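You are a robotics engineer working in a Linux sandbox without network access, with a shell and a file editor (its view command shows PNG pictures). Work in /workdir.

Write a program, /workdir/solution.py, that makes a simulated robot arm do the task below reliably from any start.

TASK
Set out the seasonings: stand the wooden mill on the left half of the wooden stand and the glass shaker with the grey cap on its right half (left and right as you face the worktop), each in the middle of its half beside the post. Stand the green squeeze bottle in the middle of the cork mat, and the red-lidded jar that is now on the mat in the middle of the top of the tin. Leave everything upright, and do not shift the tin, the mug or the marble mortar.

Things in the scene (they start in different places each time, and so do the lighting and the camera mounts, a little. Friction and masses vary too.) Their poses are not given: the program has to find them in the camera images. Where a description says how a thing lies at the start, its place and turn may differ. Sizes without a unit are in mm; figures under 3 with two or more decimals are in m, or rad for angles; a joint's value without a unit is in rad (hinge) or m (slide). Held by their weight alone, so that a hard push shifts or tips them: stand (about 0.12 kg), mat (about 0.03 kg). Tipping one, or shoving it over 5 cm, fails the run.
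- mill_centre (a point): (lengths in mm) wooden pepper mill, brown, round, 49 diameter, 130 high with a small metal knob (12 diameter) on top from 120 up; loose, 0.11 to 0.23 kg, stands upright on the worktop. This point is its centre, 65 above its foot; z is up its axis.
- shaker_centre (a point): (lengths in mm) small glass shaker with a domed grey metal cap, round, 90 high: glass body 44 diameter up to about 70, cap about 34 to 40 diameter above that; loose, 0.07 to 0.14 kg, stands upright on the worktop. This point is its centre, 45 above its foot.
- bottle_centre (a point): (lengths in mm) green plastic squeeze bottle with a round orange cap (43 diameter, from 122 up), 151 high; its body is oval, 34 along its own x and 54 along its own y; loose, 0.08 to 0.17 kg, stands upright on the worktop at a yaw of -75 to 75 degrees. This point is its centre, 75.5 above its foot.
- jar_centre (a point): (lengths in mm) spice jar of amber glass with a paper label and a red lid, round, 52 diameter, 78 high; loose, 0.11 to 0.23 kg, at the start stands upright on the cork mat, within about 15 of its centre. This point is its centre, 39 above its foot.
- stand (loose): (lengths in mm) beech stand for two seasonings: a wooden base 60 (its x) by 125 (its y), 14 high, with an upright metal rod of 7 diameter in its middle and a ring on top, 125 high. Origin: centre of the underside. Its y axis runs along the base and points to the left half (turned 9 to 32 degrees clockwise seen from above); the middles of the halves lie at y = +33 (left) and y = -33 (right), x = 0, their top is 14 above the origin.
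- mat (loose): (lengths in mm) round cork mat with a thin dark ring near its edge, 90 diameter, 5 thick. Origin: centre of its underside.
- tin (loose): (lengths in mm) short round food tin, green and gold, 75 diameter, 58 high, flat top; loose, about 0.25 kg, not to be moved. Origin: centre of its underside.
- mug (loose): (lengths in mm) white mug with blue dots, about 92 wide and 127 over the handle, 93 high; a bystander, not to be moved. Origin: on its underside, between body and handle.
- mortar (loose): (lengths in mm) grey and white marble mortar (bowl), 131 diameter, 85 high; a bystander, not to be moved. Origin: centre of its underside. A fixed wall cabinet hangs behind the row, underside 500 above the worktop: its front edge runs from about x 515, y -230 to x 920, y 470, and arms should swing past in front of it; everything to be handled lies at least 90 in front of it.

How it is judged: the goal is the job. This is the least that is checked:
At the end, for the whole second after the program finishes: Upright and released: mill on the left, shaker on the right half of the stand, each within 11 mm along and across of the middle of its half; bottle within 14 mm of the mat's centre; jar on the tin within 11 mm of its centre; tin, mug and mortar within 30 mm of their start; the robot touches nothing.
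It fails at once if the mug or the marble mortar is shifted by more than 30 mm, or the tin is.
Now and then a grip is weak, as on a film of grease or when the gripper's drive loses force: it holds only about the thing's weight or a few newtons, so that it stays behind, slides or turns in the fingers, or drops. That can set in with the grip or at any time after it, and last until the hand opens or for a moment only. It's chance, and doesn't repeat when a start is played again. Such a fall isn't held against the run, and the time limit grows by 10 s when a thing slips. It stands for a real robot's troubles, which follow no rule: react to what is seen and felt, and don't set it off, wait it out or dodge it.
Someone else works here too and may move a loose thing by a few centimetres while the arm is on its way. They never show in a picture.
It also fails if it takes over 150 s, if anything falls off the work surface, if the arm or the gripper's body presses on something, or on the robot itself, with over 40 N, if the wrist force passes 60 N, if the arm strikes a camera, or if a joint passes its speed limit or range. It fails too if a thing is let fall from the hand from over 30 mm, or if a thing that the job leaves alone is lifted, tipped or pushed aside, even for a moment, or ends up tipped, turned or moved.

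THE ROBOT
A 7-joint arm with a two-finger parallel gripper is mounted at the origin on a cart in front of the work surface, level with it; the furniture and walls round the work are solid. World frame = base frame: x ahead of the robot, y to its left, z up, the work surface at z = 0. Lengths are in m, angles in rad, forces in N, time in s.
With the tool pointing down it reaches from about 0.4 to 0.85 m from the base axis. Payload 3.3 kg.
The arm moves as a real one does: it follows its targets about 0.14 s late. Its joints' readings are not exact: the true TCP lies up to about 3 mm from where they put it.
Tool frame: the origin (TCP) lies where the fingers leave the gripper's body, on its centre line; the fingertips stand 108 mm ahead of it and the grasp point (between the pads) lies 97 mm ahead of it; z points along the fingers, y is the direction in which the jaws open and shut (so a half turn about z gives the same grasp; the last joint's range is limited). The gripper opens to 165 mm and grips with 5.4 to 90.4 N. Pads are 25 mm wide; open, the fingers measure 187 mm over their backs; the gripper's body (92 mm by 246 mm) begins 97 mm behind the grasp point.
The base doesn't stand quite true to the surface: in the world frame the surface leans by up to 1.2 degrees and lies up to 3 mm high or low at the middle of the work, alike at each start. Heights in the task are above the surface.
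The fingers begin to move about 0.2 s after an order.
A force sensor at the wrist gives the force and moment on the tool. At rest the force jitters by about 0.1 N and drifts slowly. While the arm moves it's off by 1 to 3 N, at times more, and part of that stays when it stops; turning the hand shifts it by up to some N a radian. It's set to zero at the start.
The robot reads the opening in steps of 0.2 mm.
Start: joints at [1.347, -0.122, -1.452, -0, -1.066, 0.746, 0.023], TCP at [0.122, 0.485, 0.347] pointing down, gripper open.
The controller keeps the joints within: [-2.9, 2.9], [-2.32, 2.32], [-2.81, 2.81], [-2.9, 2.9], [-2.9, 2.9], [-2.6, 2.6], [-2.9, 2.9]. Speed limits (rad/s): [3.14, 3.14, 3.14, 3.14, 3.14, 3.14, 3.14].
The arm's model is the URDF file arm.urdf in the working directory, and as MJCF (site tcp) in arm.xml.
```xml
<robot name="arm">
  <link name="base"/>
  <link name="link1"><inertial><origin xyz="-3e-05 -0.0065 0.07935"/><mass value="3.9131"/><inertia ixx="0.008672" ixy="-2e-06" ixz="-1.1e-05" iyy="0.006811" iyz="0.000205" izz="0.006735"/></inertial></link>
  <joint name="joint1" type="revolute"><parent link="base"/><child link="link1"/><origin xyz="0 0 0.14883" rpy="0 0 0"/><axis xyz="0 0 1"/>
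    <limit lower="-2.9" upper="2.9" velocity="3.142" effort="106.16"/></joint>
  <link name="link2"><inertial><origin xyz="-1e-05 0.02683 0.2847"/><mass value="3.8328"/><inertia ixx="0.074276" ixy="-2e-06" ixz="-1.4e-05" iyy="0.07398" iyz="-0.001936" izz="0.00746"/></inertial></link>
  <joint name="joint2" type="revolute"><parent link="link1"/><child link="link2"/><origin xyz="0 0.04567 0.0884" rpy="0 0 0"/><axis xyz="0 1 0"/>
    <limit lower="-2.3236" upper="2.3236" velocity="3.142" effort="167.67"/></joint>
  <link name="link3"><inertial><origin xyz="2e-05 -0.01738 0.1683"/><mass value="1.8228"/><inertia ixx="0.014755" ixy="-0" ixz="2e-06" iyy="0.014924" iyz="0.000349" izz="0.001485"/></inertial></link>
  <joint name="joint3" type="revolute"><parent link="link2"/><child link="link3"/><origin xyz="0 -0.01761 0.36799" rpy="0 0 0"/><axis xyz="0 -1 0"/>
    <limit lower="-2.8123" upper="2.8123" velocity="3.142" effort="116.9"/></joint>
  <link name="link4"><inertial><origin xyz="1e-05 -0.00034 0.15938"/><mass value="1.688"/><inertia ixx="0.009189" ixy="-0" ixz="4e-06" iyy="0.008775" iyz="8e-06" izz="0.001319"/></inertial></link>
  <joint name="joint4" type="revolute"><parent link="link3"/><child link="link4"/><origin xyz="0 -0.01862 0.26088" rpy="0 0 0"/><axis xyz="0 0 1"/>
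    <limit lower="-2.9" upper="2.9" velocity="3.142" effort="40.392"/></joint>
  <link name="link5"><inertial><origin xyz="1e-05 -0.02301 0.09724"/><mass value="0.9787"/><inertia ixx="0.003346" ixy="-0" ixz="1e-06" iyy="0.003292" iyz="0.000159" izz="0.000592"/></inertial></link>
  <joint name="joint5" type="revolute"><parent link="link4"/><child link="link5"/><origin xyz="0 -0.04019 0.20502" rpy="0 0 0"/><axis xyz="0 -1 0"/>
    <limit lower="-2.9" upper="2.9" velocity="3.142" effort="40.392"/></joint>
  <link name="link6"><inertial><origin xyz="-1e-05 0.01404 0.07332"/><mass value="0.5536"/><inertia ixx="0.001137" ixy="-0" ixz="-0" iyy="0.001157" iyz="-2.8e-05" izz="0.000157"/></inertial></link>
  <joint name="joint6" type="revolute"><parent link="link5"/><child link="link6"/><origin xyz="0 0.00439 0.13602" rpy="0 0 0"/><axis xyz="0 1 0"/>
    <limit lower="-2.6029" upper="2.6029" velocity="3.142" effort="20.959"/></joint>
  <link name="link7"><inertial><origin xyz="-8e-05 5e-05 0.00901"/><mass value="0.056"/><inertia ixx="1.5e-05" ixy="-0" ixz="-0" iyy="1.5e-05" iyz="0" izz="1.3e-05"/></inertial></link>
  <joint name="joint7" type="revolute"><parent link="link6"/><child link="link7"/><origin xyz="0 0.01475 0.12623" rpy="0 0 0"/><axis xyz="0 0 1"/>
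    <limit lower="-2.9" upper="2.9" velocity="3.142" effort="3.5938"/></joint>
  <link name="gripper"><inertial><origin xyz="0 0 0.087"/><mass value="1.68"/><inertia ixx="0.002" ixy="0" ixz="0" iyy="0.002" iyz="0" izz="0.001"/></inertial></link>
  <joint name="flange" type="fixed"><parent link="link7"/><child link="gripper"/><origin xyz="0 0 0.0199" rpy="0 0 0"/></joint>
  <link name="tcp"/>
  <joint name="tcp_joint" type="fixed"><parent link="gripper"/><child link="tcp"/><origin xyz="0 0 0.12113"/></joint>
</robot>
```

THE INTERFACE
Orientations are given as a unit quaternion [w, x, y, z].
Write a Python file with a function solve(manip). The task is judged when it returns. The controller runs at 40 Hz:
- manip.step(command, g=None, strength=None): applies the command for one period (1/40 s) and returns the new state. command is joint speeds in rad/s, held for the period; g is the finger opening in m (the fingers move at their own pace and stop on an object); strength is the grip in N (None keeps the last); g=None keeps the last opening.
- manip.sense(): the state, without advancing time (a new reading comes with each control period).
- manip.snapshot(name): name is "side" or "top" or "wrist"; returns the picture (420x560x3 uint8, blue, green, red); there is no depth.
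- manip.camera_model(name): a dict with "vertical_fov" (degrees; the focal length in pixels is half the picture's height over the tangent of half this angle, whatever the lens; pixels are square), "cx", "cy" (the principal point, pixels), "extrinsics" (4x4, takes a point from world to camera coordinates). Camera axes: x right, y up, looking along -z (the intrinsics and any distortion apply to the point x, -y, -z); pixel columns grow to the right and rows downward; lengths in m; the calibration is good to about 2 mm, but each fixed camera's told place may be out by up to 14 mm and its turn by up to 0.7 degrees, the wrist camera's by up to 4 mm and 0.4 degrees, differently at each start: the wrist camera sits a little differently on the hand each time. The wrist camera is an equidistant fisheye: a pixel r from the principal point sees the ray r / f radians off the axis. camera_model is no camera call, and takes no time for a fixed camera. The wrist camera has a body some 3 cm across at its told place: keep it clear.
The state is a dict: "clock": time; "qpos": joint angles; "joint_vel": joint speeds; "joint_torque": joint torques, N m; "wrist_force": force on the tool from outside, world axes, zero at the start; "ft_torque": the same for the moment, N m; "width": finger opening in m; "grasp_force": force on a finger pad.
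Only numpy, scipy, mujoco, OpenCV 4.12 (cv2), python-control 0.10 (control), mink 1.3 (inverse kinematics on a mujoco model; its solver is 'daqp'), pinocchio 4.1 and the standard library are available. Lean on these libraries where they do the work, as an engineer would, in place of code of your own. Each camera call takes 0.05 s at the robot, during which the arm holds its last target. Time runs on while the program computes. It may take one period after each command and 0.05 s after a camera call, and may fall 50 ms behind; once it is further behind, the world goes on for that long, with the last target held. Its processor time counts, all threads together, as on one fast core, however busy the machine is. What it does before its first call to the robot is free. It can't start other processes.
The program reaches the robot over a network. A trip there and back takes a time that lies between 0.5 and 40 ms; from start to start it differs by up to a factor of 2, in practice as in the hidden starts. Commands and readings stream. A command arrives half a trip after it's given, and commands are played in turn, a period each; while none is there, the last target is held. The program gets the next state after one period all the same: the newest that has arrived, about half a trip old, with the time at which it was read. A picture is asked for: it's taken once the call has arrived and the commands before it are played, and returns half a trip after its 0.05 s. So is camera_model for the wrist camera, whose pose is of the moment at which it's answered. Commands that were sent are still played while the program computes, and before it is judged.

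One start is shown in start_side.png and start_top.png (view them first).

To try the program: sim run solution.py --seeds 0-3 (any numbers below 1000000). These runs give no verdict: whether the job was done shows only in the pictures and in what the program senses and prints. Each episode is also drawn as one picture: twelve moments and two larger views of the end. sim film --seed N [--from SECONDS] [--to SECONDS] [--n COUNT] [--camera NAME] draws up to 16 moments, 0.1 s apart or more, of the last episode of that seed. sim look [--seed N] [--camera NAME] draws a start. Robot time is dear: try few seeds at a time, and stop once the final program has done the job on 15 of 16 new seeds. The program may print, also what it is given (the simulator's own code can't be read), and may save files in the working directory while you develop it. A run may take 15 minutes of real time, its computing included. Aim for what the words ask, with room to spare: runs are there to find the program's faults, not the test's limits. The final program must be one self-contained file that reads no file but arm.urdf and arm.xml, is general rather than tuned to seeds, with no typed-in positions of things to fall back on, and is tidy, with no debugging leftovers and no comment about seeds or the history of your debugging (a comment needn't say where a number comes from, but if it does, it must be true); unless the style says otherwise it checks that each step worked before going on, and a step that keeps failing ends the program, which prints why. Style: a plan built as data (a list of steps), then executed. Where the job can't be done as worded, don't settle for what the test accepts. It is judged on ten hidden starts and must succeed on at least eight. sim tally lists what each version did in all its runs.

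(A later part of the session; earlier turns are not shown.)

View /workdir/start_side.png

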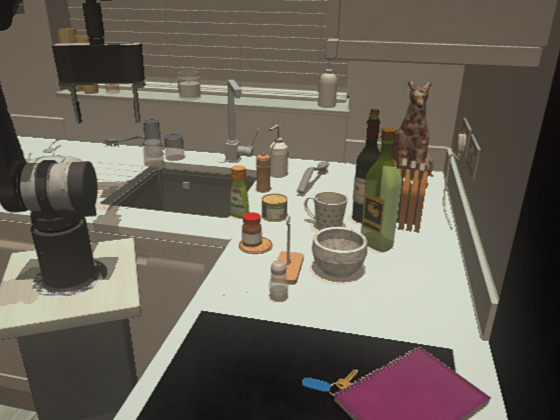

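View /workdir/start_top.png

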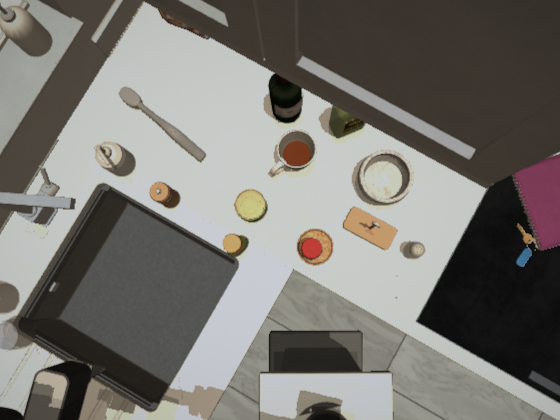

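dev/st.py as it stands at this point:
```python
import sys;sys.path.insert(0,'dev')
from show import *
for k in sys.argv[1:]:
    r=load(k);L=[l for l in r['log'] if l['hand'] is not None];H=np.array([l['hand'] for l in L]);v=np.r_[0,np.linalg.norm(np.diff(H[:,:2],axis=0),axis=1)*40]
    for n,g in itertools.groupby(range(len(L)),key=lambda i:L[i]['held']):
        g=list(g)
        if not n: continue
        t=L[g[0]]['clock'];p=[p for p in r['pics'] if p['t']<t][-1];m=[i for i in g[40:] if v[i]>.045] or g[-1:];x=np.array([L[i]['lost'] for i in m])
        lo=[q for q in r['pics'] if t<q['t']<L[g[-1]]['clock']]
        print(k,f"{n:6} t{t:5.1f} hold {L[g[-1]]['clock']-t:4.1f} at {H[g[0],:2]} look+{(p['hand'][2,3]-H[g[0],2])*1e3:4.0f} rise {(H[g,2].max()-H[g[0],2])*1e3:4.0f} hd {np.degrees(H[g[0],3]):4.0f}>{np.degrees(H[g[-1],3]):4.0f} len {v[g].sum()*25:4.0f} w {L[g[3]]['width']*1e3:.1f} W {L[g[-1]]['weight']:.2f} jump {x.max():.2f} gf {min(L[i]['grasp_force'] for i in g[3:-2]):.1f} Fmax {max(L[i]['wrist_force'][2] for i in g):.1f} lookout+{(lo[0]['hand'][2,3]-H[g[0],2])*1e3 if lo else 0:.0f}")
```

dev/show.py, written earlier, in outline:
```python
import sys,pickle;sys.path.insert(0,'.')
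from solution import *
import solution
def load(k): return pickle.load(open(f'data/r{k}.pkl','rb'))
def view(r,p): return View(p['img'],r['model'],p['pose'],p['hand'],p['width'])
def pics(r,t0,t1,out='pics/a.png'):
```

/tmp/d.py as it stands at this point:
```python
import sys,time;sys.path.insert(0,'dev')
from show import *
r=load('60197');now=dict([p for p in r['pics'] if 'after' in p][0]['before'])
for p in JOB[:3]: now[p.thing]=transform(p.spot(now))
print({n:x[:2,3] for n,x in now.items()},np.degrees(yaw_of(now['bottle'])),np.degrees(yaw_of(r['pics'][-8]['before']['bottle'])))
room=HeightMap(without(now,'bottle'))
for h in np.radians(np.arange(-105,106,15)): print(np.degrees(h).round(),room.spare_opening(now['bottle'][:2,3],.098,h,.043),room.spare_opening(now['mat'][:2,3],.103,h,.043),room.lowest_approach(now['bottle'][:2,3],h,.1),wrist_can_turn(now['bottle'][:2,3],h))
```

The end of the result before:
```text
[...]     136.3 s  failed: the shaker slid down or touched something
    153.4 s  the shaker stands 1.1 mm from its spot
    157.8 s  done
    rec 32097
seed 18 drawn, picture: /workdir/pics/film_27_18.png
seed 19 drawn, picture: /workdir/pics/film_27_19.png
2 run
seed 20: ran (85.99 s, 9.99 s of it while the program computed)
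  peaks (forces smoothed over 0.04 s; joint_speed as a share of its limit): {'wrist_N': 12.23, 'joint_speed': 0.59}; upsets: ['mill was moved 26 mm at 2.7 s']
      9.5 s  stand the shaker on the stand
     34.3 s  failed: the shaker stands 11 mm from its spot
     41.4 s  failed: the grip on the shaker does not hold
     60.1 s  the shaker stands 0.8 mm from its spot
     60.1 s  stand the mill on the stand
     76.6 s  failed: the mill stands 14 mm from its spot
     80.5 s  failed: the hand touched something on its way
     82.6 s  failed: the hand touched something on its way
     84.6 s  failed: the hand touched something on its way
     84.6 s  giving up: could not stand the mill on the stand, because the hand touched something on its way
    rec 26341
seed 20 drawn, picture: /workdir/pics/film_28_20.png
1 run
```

```bash
cd /workdir; sim film --seed 18 --from 48 --to 51 --n 4 --camera top; sim film --seed 18 --from 48 --to 51 --n 4 --camera side; sim film --seed 20 --from 77 --to 81 --n 8; ls -t data | head -3; python dev/show.py 26341 34 85 70 86; mv pics/a.png pics/a2.png; mv pics/b.png pics/b2.png;  python dev/show.py 32097 26 58 26 58; python dev/st.py 32097
```

View /workdir/pics/film_27_18.png

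View /workdir/pics/a2.png

View /workdir/pics/b2.png

View /workdir/pics/a.png

View /workdir/pics/b.png

```text
picture: /workdir/pics/part_1_18.png
picture: /workdir/pics/part_2_18.png
picture: /workdir/pics/part_3_20.png
r26341.pkl
r32097.pkl
r31824.pkl
[-0. -0. -0.]
[ 0.002 -0.001 -0.   ]
32097 jar    t 25.4 hold  3.9 at [0.402 0.504] look+  72 rise   47 hd  -75> -75 len  174 w 51.3 W 1.79 jump 32.57 gf 0.0 Fmax 33.4 lookout+0
32097 jar    t 37.9 hold  2.0 at [0.409 0.386] look+ 126 rise   10 hd    0>   0 len    0 w 54.5 W 1.65 jump 12.35 gf 18.7 Fmax 10.8 lookout+0
32097 jar    t 47.8 hold  2.0 at [0.412 0.393] look+ 126 rise   10 hd   -0>  -0 len    0 w 55.0 W 1.99 jump 9.08 gf 18.6 Fmax 8.3 lookout+0
32097 jar    t 57.8 hold  6.8 at [0.429 0.387] look+ 126 rise   74 hd  -15> -15 len  246 w 50.9 W 1.78 jump 0.43 gf 20.0 Fmax 15.3 lookout+19
32097 bottle t 72.8 hold  2.6 at [0.325 0.351] look+   0 rise   16 hd  -30> -30 len  100 w 42.0 W 1.84 jump 4.75 gf 0.0 Fmax 7.7 lookout+0
32097 bottle t 82.5 hold  4.7 at [0.351 0.405] look+  15 rise   21 hd  -30> -30 len  107 w 42.0 W 2.14 jump 0.48 gf 20.0 Fmax 11.3 lookout+21
32097 mill   t 96.9 hold  2.7 at [0.441 0.033] look+   0 rise   10 hd   73>  73 len  105 w 48.6 W 1.81 jump 10.48 gf 0.0 Fmax 10.2 lookout+0
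32097 mill   t106.4 hold  8.5 at [0.392 0.059] look+   0 rise   30 hd   73>  58 len  444 w 48.6 W 1.73 jump 0.46 gf 20.0 Fmax 11.5 lookout+10
32097 shaker t124.2 hold  2.9 at [0.312 0.544] look+   0 rise   27 hd  -60> -70 len  105 w 40.9 W 0.62 jump 1.29 gf 0.0 Fmax 0.5 lookout+0
32097 shaker t135.1 hold  1.9 at [0.308 0.469] look+  -0 rise   10 hd   45>  45 len    1 w 40.7 W 0.75 jump 1.01 gf 7.3 Fmax 2.6 lookout+0
32097 shaker t144.0 hold  6.7 at [0.31  0.469] look+   0 rise   30 hd   45>  43 len  264 w 40.7 W 0.98 jump 0.51 gf 19.9 Fmax 10.9 lookout+10
```

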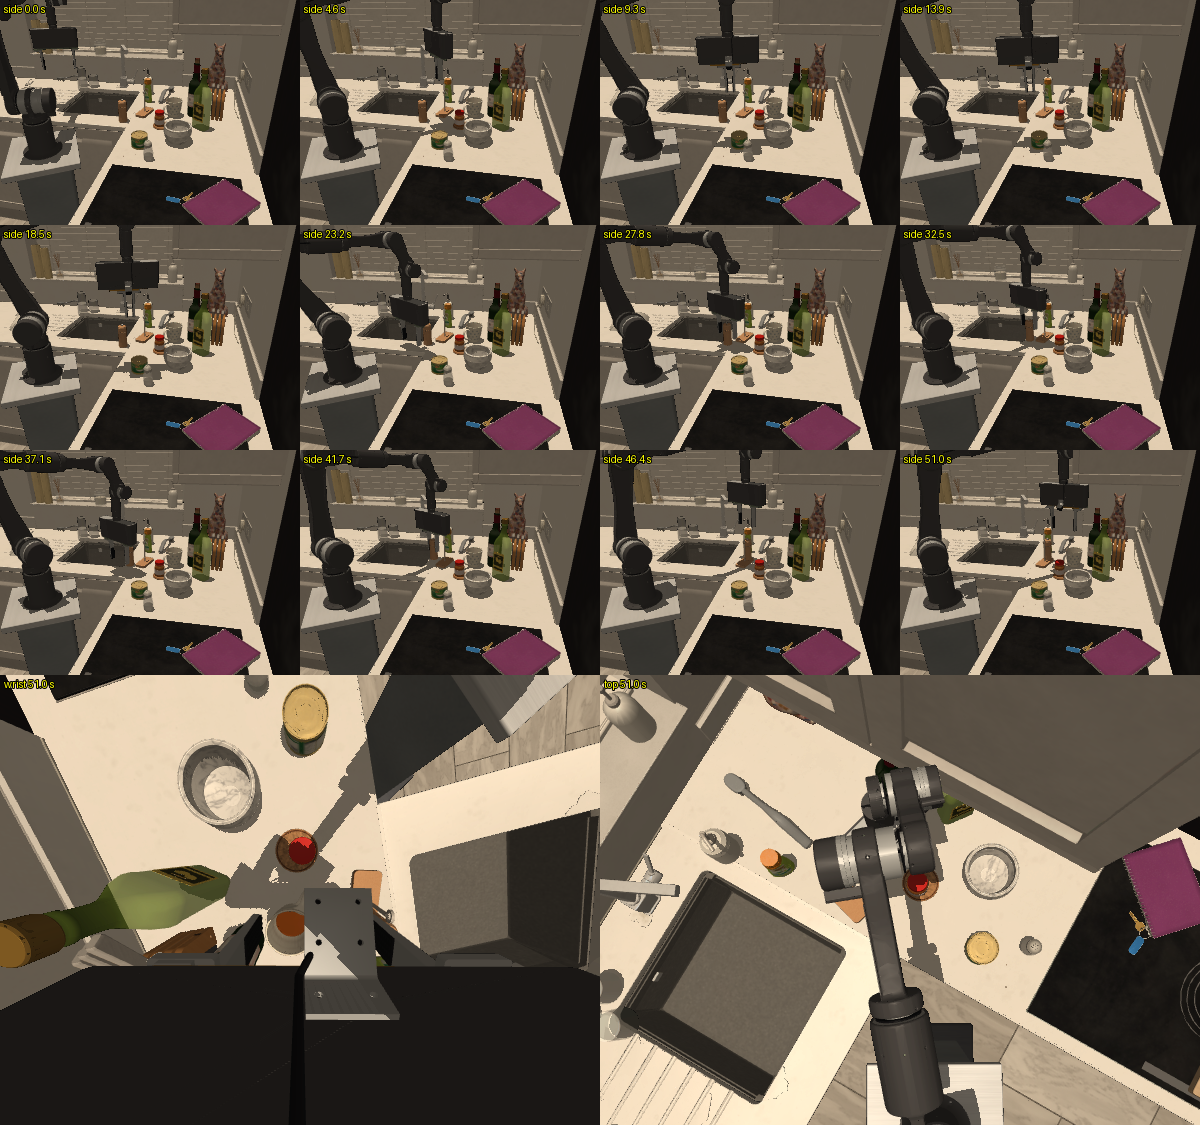

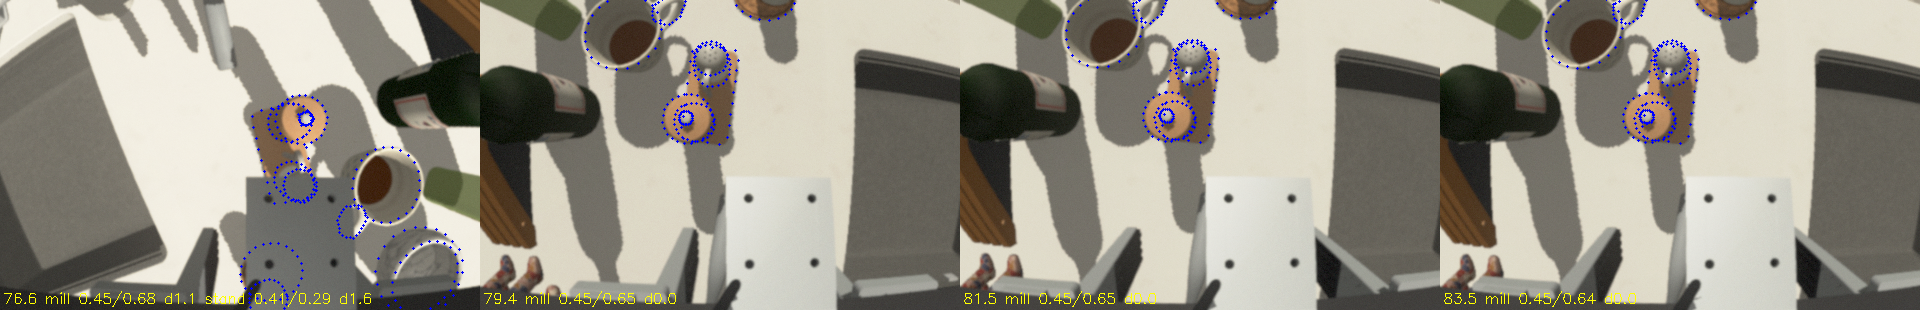

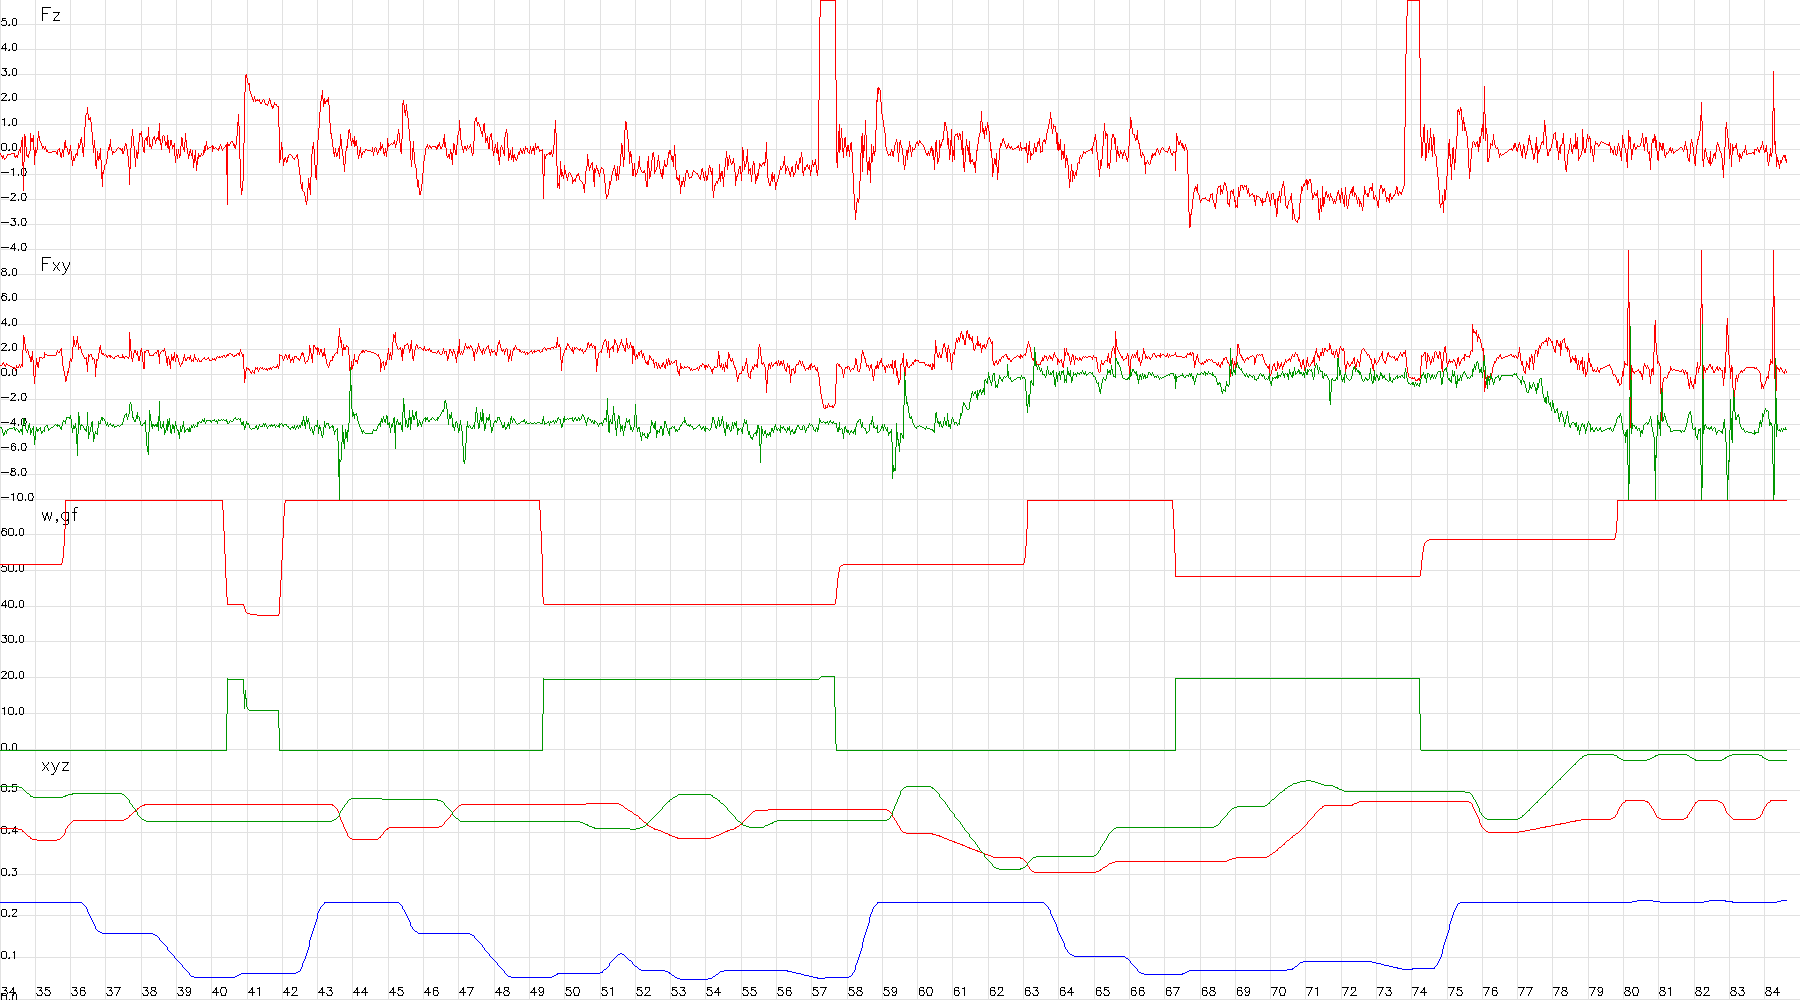

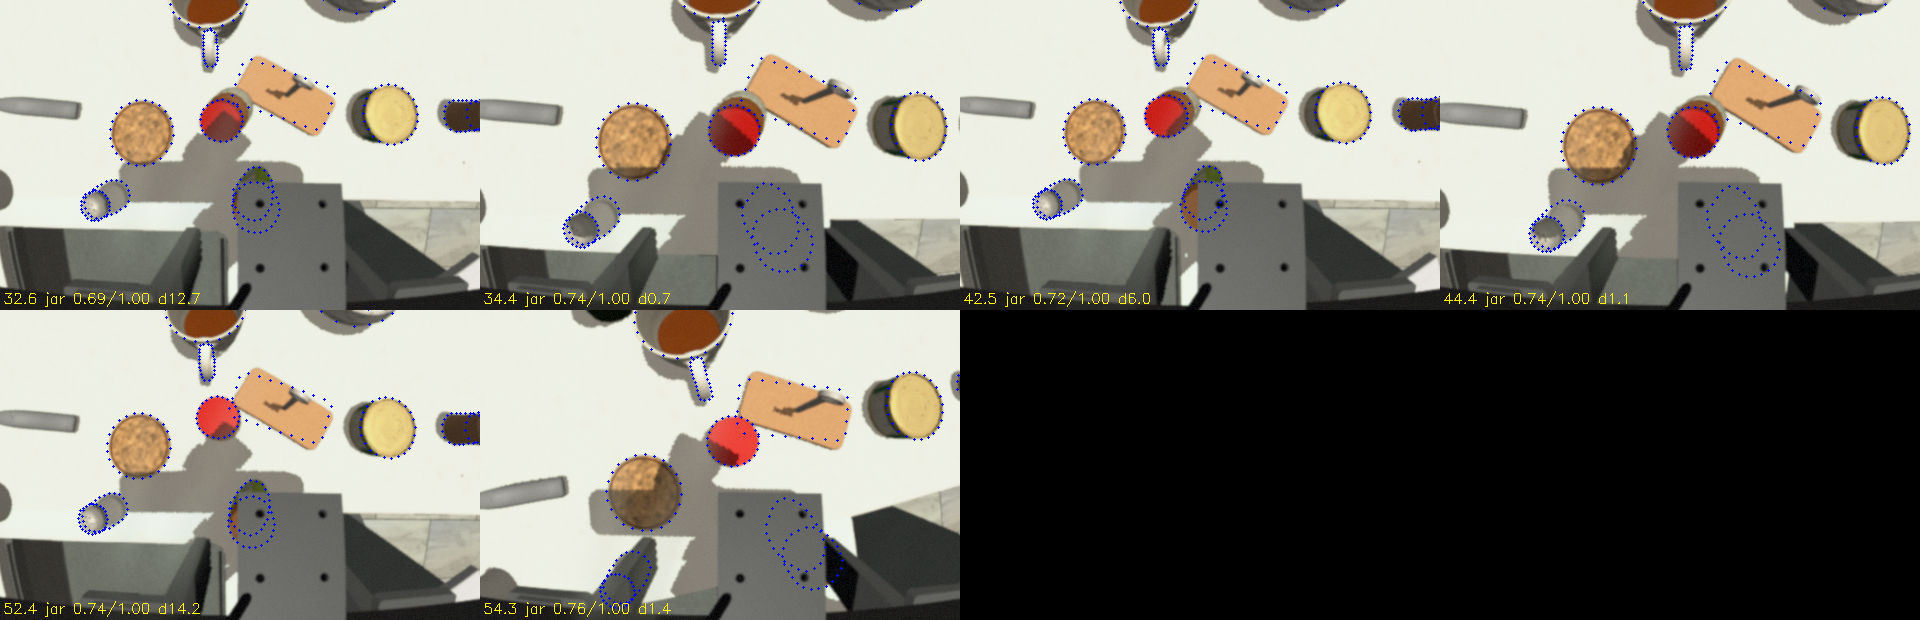

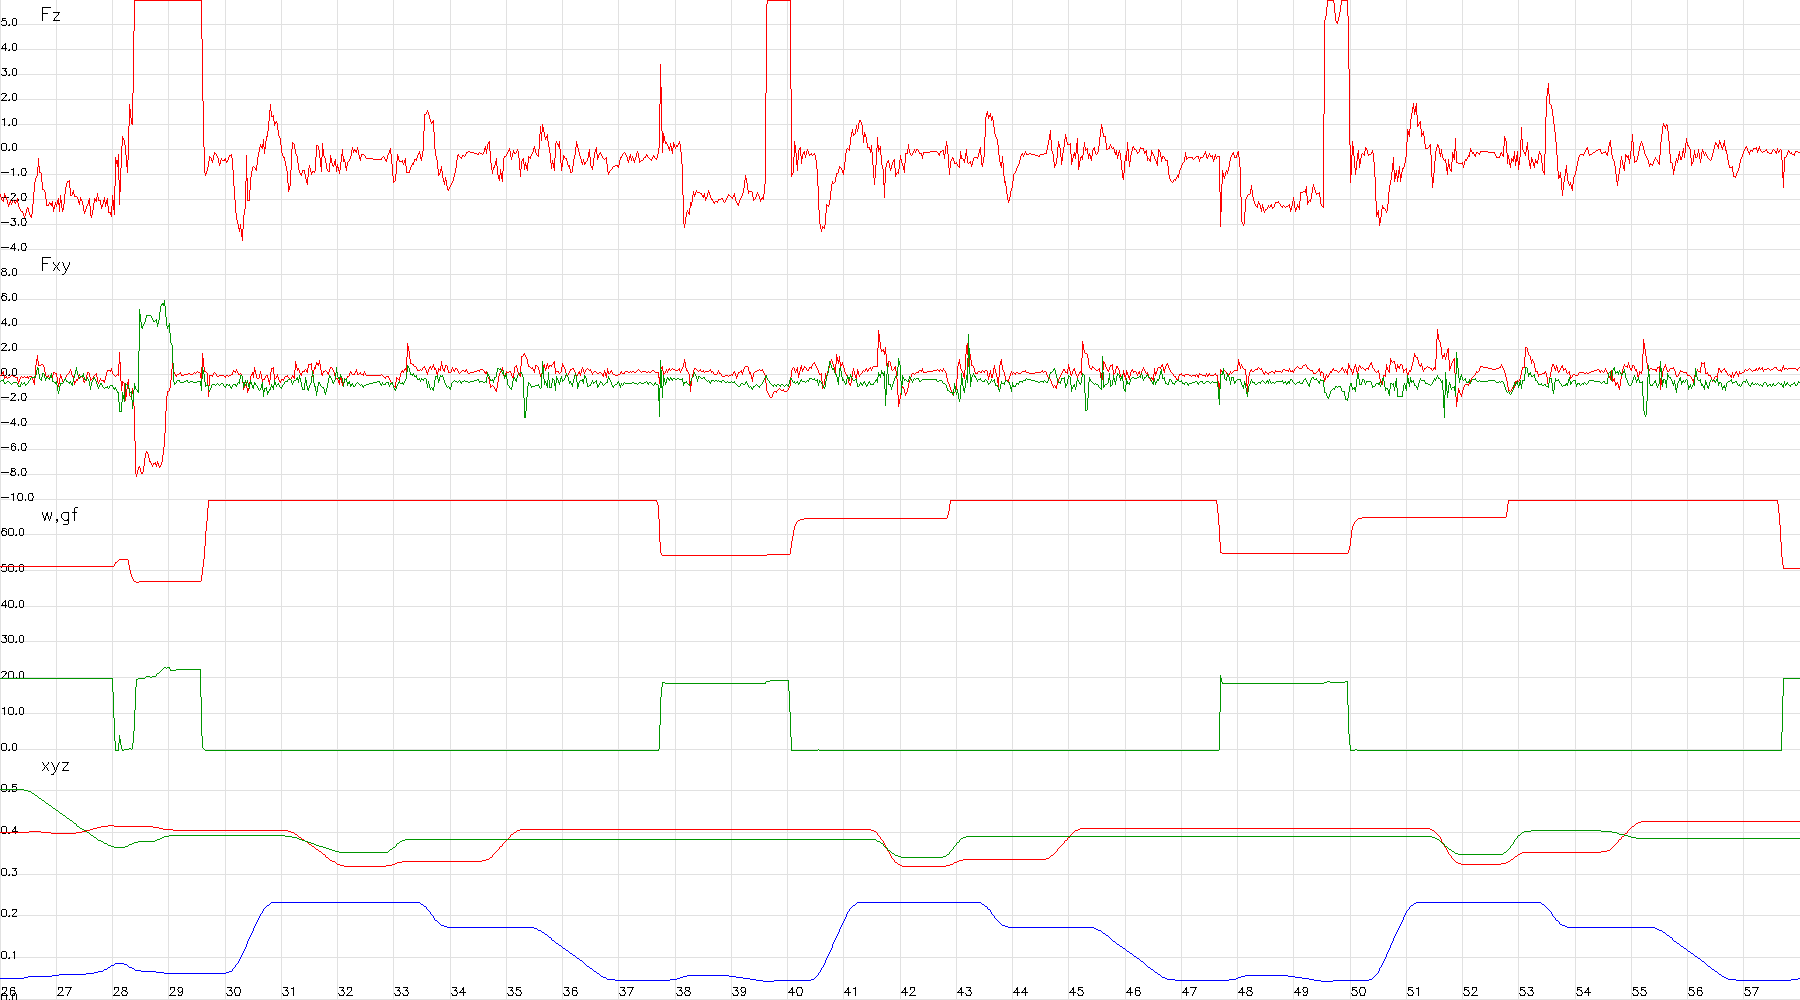

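```bash
cd /workdir; cat > /tmp/d.py <<'E'
import sys,glob;sys.path.insert(0,'dev')
from show import *
m=mujoco.MjModel.from_xml_path('arm.xml');d=mujoco.MjData(m)
def fk(q):
    d.qpos[:]=q;mujoco.mj_kinematics(m,d);return apply(WORLD_IN_WORK,d.site_xpos[0])-(0,0,.097),apply(WORLD_IN_WORK,d.xpos[5:7])
r=load('26341')
for l in r['log']:
    if 80.0<l['clock']<80.5: p,j=fk(l['qpos']);print(round(l['clock'],2),l['hand'][:3],p.round(4),l['joint_torque'][[0,3]],l['wrist_force'])
print(j)
for f in glob.glob('data/r*.pkl'):
    L=load(f[6:-4])['log'];H=np.array([l['hand'] for l in L if l['hand'] is not None]);a=np.arctan2(H[:,1],H[:,0]);e=(H[:,0]+.035*np.cos(a)+.095*np.sin(a))*(H[:,2]>.096)*(H[:,1]>.06);i=e.argmax();print(f,e[i].round(4),H[i,:3])
E
python /tmp/d.py
```

```text
80.02 [0.475 0.575 0.235] [0.46  0.582 0.235] [-1.606 -1.297] [ 1.08  -4.853  0.197]
80.04 [0.477 0.575 0.235] [0.464 0.58  0.235] [-1.549 -1.33 ] [ 0.93  -4.59  -0.036]
80.07 [0.478 0.574 0.235] [0.468 0.579 0.235] [-1.519 -1.352] [ 0.846 -5.387  0.018]
80.09 [0.478 0.574 0.235] [0.471 0.578 0.235] [-1.479 -1.405] [ 0.803 -4.489 -0.258]
80.12 [0.479 0.574 0.235] [0.474 0.576 0.234] [-1.499 -1.424] [ 0.76  -4.341 -0.687]
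80.14 [0.479 0.574 0.235] [0.477 0.575 0.234] [ 1.614 -0.453] [ 15.288 -18.833   0.78 ]
80.17 [0.479 0.574 0.235] [0.477 0.575 0.234] [-1.635 -0.276] [ 1.769 -7.428  0.345]
80.19 [0.479 0.574 0.235] [0.476 0.575 0.235] [-7.683 -3.338] [-4.168  3.867  0.499]
80.22 [0.479 0.574 0.235] [0.476 0.576 0.235] [-10.408  -1.438] [ 0.724 -4.67  -0.397]
80.24 [0.479 0.574 0.235] [0.476 0.576 0.235] [-9.827 -1.843] [ 0.396 -4.076 -0.078]
80.27 [0.479 0.574 0.235] [0.476 0.576 0.235] [-9.443 -1.862] [ 0.271 -3.849 -0.183]
80.29 [0.479 0.574 0.236] [0.476 0.576 0.235] [-9.199 -1.923] [ 0.307 -4.022  0.216]
80.32 [0.479 0.575 0.236] [0.476 0.576 0.235] [-9.047 -1.995] [ 0.101 -4.053  0.255]
80.34 [0.478 0.575 0.237] [0.476 0.576 0.235] [-8.927 -2.073] [ 0.316 -4.251  0.015]
80.37 [0.478 0.575 0.237] [0.476 0.576 0.235] [-8.817 -2.159] [ 0.288 -4.083  0.046]
80.39 [0.478 0.575 0.238] [0.476 0.576 0.235] [-9.063 -2.287] [ 0.336 -4.46   0.189]
80.42 [0.478 0.575 0.238] [0.476 0.576 0.235] [-9.315 -2.377] [ 0.438 -4.265  0.155]
80.44 [0.478 0.575 0.239] [0.476 0.576 0.235] [-9.597 -2.469] [ 0.266 -4.309  0.131]
80.47 [0.478 0.575 0.239] [0.476 0.576 0.236] [-9.845 -2.559] [ 0.158 -4.665  0.195]
80.49 [0.478 0.575 0.239] [0.476 0.576 0.236] [-10.06   -2.658] [ 0.285 -4.89   0.245]
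[[0.418 0.474 0.67 ]
 [0.488 0.568 0.6  ]]
data/r33279.pkl 0.525 [0.44 0.33 0.26]
data/r68075.pkl 0.5495 [0.477 0.229 0.1  ]
data/r85050.pkl 0.532 [0.437 0.516 0.104]
data/r60197.pkl 0.525 [0.44 0.33 0.26]
data/r31824.pkl 0.5598 [0.503 0.126 0.108]
data/r46030.pkl 0.525 [0.44 0.33 0.26]
data/r14030.pkl 0.5276 [0.449 0.271 0.098]
data/r50622.pkl 0.525 [0.44 0.33 0.26]
data/r82102.pkl 0.539 [0.444 0.516 0.101]
data/r83505.pkl 0.5614 [0.484 0.278 0.096]
data/r28487.pkl 0.525 [0.44 0.33 0.26]
data/r8939.pkl 0.5274 [0.434 0.455 0.11 ]
data/r72780.pkl 0.5231 [0.426 0.558 0.2  ]
data/r99907.pkl 0.525 [0.44 0.33 0.26]
data/r32097.pkl 0.5478 [0.464 0.335 0.101]
data/r26341.pkl 0.5742 [0.479 0.574 0.235]
data/r76272.pkl 0.5434 [0.449 0.497 0.11 ]
data/r73927.pkl 0.5273 [0.448 0.275 0.1  ]
data/r13810.pkl 0.544 [0.497 0.063 0.2  ]
data/r55771.pkl 0.5329 [0.44  0.472 0.119]
```

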